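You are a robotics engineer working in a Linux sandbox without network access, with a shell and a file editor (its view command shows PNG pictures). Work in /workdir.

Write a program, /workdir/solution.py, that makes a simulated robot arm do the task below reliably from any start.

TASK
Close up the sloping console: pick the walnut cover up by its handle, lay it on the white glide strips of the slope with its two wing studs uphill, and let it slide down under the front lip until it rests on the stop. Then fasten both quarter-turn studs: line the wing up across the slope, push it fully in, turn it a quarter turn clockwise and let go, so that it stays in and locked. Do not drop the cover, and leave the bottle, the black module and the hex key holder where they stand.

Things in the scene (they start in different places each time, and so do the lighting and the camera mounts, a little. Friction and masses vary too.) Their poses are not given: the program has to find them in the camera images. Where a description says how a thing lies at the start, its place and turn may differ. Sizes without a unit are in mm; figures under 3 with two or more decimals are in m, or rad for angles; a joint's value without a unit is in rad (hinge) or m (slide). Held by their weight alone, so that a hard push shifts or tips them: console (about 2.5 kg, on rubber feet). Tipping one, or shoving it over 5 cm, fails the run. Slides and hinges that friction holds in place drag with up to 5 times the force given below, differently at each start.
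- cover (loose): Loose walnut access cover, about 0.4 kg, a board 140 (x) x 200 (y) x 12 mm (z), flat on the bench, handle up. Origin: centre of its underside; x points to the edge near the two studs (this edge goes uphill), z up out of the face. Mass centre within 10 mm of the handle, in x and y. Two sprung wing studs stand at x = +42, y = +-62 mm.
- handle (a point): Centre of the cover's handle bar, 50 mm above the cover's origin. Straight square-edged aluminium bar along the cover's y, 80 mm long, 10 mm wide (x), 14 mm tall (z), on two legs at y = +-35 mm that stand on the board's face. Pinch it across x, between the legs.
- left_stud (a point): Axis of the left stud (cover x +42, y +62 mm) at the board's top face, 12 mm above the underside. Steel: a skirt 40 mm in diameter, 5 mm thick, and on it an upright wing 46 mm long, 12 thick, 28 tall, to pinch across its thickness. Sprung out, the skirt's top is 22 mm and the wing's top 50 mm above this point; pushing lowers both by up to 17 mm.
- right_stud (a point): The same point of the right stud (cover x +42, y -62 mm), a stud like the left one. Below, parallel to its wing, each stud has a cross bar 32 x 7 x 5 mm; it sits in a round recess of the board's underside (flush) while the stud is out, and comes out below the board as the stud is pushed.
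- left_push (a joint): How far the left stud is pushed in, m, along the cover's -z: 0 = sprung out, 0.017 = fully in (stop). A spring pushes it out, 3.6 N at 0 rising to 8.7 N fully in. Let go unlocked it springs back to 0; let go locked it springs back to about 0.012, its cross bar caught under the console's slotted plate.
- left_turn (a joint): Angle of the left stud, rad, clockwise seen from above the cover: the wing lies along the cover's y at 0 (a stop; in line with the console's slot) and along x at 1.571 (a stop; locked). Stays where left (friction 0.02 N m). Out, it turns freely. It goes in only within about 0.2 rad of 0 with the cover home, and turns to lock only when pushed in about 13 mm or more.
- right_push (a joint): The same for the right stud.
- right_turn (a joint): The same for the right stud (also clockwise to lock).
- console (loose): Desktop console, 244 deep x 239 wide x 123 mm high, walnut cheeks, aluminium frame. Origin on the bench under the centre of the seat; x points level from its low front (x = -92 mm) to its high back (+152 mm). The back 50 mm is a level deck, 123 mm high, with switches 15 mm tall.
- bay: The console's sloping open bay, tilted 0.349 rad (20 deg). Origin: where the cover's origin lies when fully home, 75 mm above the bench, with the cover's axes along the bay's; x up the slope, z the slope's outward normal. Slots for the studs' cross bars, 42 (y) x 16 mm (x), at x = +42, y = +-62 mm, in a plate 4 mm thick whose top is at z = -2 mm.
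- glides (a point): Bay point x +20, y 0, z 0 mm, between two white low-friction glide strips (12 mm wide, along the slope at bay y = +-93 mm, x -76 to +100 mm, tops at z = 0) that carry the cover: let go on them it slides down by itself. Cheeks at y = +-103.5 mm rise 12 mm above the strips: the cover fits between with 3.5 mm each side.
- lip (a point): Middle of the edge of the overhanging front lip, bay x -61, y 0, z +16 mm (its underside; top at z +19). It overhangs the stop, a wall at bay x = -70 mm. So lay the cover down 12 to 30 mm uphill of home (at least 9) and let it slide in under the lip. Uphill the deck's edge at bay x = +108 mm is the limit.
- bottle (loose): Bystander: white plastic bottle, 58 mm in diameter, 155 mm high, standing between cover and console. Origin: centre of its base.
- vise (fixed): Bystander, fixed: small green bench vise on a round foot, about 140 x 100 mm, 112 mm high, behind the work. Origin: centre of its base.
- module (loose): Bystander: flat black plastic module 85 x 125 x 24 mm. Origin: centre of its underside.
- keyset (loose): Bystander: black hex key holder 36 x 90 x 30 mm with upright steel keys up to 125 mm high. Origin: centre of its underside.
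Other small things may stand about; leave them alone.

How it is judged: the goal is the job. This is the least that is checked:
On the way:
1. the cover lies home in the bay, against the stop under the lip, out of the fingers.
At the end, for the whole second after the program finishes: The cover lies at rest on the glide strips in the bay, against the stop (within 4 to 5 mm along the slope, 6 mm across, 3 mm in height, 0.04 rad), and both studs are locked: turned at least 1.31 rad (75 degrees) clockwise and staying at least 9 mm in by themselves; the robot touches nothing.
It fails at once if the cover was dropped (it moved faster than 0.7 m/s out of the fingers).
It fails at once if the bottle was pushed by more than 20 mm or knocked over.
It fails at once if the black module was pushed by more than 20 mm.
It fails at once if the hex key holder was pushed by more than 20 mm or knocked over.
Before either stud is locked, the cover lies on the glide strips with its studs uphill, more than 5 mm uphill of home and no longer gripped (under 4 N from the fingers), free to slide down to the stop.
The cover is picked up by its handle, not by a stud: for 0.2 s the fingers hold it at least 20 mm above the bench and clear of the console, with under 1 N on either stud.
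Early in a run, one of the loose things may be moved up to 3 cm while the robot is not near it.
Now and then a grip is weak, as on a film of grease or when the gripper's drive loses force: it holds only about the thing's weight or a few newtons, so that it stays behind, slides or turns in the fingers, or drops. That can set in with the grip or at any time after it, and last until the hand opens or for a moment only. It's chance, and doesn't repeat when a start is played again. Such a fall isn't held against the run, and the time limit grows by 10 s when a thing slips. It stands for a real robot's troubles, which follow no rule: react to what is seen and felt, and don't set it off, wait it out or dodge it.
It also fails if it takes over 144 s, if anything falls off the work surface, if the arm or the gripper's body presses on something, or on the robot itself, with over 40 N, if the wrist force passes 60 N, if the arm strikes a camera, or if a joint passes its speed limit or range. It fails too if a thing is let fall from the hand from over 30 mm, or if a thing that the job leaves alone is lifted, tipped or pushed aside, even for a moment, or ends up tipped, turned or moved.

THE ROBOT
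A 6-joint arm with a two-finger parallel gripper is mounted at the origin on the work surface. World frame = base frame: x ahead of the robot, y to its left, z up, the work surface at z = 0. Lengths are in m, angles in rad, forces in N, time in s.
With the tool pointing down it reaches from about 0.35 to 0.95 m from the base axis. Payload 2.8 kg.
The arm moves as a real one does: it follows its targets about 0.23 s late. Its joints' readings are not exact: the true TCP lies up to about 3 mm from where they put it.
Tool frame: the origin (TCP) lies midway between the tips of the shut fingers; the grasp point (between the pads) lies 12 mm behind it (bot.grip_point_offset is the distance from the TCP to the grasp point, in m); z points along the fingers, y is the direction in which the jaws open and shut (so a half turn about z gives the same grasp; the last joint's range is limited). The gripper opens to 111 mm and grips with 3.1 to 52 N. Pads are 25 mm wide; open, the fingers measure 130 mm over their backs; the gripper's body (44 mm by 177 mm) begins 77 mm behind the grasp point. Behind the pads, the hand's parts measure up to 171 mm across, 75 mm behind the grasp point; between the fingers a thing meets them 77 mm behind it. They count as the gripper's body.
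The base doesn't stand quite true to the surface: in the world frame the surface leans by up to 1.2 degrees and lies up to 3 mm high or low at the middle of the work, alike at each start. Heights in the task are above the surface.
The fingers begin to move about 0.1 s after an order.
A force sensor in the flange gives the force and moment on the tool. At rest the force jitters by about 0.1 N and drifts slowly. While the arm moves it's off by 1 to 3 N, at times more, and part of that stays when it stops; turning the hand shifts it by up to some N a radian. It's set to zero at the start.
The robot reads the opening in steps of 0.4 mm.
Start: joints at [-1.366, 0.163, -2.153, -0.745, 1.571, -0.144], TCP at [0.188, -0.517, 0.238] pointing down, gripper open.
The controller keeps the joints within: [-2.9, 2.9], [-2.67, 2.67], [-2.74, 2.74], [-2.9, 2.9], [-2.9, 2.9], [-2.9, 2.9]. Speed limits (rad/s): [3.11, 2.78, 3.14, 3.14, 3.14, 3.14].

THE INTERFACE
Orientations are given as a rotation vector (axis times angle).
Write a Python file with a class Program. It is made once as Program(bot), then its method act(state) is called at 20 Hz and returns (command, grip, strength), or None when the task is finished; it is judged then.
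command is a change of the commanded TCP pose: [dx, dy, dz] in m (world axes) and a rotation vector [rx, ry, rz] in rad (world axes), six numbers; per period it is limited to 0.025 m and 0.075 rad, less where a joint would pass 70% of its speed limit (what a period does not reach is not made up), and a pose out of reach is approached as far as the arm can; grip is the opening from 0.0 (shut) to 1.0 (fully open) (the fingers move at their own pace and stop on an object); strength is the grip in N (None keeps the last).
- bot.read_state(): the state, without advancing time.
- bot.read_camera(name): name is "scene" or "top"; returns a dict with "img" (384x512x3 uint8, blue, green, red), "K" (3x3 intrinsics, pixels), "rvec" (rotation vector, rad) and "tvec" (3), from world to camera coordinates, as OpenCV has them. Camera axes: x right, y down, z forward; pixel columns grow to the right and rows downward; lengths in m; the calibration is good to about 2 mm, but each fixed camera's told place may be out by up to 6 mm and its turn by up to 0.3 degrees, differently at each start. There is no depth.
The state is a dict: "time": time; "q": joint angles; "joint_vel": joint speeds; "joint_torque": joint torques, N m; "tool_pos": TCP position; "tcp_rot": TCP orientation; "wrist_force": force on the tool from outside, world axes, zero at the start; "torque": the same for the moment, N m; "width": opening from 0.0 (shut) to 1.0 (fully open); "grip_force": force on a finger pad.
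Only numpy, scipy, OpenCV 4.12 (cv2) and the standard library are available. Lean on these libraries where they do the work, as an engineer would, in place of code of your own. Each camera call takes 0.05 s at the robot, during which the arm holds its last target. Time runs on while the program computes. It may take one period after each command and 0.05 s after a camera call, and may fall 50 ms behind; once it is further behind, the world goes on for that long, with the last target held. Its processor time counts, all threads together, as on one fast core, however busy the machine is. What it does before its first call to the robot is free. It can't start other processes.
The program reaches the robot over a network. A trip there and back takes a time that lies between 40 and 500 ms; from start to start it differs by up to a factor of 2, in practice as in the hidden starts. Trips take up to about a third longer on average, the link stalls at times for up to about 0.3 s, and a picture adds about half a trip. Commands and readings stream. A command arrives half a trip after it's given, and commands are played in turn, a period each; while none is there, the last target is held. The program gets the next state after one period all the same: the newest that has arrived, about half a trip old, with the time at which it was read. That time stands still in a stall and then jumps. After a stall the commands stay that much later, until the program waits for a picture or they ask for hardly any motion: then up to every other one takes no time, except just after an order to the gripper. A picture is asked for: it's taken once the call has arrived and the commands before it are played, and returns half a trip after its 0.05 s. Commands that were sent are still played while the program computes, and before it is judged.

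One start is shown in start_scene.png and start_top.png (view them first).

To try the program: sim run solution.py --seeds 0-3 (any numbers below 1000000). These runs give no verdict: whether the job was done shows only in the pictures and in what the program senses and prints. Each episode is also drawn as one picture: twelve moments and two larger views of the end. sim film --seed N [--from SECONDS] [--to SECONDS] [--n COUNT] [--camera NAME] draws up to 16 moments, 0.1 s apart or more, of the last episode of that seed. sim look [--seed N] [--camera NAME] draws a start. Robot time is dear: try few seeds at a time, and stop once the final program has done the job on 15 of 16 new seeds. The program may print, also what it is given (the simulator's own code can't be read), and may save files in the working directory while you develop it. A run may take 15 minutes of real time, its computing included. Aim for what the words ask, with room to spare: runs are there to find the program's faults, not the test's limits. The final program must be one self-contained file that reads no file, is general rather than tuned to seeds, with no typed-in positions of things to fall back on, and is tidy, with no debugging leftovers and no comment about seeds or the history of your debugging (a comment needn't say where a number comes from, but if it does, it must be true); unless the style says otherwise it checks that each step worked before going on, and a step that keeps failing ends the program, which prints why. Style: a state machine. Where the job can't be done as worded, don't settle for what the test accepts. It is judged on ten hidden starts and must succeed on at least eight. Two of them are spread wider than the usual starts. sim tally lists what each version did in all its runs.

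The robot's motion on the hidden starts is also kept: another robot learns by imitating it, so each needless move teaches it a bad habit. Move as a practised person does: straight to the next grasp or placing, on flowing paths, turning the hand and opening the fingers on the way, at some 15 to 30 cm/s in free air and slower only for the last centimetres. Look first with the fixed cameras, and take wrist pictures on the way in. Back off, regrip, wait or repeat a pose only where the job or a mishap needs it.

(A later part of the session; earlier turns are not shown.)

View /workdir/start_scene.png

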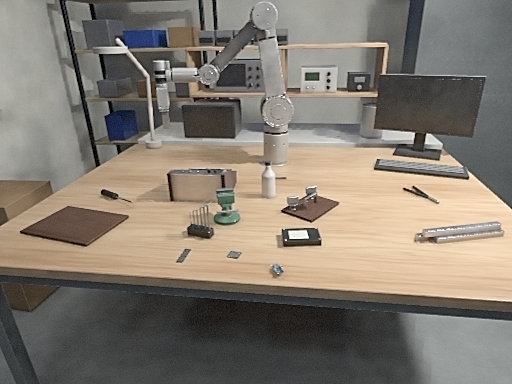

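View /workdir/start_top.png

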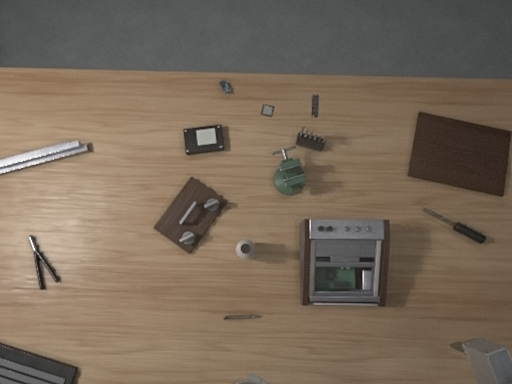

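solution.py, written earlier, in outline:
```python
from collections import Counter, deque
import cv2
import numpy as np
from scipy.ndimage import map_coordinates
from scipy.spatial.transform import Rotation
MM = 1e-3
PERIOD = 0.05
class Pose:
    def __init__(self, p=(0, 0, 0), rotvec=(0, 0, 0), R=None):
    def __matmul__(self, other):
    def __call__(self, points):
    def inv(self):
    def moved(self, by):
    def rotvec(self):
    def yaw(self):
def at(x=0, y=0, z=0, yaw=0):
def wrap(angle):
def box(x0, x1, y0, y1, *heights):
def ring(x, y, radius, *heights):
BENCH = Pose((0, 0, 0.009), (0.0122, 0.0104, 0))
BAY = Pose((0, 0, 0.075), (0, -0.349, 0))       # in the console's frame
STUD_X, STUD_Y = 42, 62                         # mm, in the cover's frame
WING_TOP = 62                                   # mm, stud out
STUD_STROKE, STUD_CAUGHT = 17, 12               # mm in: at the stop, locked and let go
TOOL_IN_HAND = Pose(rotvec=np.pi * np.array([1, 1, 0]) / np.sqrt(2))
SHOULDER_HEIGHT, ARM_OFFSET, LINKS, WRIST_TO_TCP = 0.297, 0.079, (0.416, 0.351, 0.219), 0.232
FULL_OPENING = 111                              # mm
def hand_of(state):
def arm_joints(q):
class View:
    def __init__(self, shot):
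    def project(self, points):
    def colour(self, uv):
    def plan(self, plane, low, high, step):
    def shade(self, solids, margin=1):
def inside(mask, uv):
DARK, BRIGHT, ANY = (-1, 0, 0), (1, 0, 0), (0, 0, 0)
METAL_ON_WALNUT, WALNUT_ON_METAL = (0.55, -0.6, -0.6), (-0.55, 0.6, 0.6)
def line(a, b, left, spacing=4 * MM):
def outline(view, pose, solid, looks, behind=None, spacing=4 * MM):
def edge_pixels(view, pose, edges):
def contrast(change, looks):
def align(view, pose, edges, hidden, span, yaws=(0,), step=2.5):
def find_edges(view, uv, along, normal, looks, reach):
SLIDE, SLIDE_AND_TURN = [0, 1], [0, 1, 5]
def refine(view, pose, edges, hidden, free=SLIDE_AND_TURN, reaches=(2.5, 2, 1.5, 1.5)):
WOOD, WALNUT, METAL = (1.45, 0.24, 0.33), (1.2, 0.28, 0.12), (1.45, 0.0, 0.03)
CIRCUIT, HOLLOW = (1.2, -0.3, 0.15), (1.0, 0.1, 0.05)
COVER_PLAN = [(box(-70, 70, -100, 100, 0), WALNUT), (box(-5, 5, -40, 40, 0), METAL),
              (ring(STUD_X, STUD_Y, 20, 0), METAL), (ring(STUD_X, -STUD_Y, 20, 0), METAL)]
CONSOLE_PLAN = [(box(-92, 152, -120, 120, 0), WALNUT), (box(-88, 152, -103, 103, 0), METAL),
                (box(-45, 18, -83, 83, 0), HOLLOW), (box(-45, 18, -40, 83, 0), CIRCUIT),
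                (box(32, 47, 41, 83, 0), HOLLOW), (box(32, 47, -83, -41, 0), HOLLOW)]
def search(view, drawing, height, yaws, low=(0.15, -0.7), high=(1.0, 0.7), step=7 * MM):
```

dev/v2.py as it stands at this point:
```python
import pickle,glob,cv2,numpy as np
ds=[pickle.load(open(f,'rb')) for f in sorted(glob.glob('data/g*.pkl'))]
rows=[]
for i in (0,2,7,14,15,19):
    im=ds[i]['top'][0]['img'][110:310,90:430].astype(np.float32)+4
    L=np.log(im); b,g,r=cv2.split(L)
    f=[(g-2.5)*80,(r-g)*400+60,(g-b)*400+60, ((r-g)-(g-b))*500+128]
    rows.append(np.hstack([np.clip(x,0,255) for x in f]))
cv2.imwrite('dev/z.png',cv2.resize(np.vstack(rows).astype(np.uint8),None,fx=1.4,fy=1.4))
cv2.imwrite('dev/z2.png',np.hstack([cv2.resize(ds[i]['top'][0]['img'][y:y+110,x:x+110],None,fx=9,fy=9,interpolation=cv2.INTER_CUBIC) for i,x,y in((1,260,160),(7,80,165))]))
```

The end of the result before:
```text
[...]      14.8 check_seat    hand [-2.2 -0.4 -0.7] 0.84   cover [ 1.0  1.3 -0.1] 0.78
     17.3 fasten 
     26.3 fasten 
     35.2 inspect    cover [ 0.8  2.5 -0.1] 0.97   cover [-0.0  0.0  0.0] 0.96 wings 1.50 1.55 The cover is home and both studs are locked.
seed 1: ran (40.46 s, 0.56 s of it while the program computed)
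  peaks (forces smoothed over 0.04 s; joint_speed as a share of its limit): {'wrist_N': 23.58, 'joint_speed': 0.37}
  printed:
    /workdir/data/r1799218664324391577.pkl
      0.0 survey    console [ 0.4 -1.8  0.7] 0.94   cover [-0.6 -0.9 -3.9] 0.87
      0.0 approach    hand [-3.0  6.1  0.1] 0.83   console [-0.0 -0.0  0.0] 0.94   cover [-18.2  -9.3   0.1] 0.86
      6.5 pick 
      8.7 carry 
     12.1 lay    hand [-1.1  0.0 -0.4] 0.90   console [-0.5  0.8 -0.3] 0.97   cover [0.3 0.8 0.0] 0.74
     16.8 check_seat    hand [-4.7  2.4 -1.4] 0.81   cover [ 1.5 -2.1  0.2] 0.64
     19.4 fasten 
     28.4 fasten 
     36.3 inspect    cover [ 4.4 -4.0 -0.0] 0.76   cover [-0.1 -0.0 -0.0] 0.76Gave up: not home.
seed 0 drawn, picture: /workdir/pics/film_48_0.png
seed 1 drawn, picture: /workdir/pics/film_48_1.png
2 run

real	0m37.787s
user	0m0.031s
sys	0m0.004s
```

View /workdir/pics/film_48_1.png

```bash
cd /workdir; cat > dev/plot.py <<'E'
import pickle,sys,glob,numpy as np,cv2
sys.path.insert(0,'.')
from solution import *
fs=[glob.glob('data/r*%s.pkl'%a)[0] for a in sys.argv[1:]]
rows=[];pr=[]
for f in fs:
    log,shots,fits=pickle.load(open(f,'rb'))
    i0=[i for i,l in enumerate(log) if l[0] in('lay',)]; L=log[(i0[0] if i0 and len(fs)>1 else 0):]
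    t=np.array([l[1]['time'] for l in L]);H=1000//max(2,len(fs))*1+100;im=np.full((H,1900,3),255,np.uint8)
    X=lambda t_:((t_-t[0])/(t[-1]-t[0])*1880+10)
    Y=lambda y:H-(np.array(y)+20)/110*H
    for y in range(-20,90,10): cv2.line(im,(0,int(Y(y))),(1900,int(Y(y))),(220,220,220)); cv2.putText(im,str(y),(0,int(Y(y))),0,.4,0)
    for s in range(int(t[0])+1,int(t[-1])+1): cv2.line(im,(int(X(s)),0),(int(X(s)),H),(235,235,235)); cv2.putText(im,str(s),(int(X(s)),12),0,.4,0)
    F=np.array([l[1]['wrist_force'] for l in L]);R=hand_of(L[-1][1]).R
    y=np.cross(R[:,2],[1,0,0]);x=np.cross(y,R[:,2])
    for v,c in(([l[6][2] for l in L],(0,0,0)),([l[5] for l in L],(0,0,255)),([l[1]['width']*111 for l in L],(0,160,0)),([l[1]['grip_force'] for l in L],(200,0,200)),([l[1]['q'][5]*10+50 for l in L],(150,150,150)),(F@x,(255,0,0)),(F@y,(200,200,0))):
        cv2.polylines(im,[np.c_[X(t),Y(v)].astype(np.int32)],False,c,1,cv2.LINE_AA)
    rows.append(im);o=[]
    for k,(n,ph,s,st) in enumerate(shots):
        c=[x for x in fits if x[0]=='cover' and x[1]==k]
        if ph in('survey','approach') or not c or n!='top': continue
        v=View(s);p=Pose(c[-1][2],R=c[-1][3]);c0=v.project(p([.03,0,0])).astype(int)-55
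        m=cv2.resize(cv2.getRectSubPix(s['img'],(110,110),tuple(map(float,c0+54.5))),None,fx=5,fy=5,interpolation=cv2.INTER_CUBIC)
        for q in(box(-70,70,-100,100,12),box(-5,5,-40,40,57)):
            for a in v.project(p(q)): cv2.circle(m,tuple(((a-c0+.5)*5).astype(int)),1,(0,255,0))
        o.append(m)
    pr.append(np.hstack((o+[np.zeros((550,550,3),np.uint8)]*4)[:4]))
cv2.imwrite('dev/z.png',np.vstack(rows));cv2.imwrite('dev/z2.png',np.vstack(pr))
E
python3 dev/plot.py 622728 391577
```

View /workdir/dev/z.png

View /workdir/dev/z2.png

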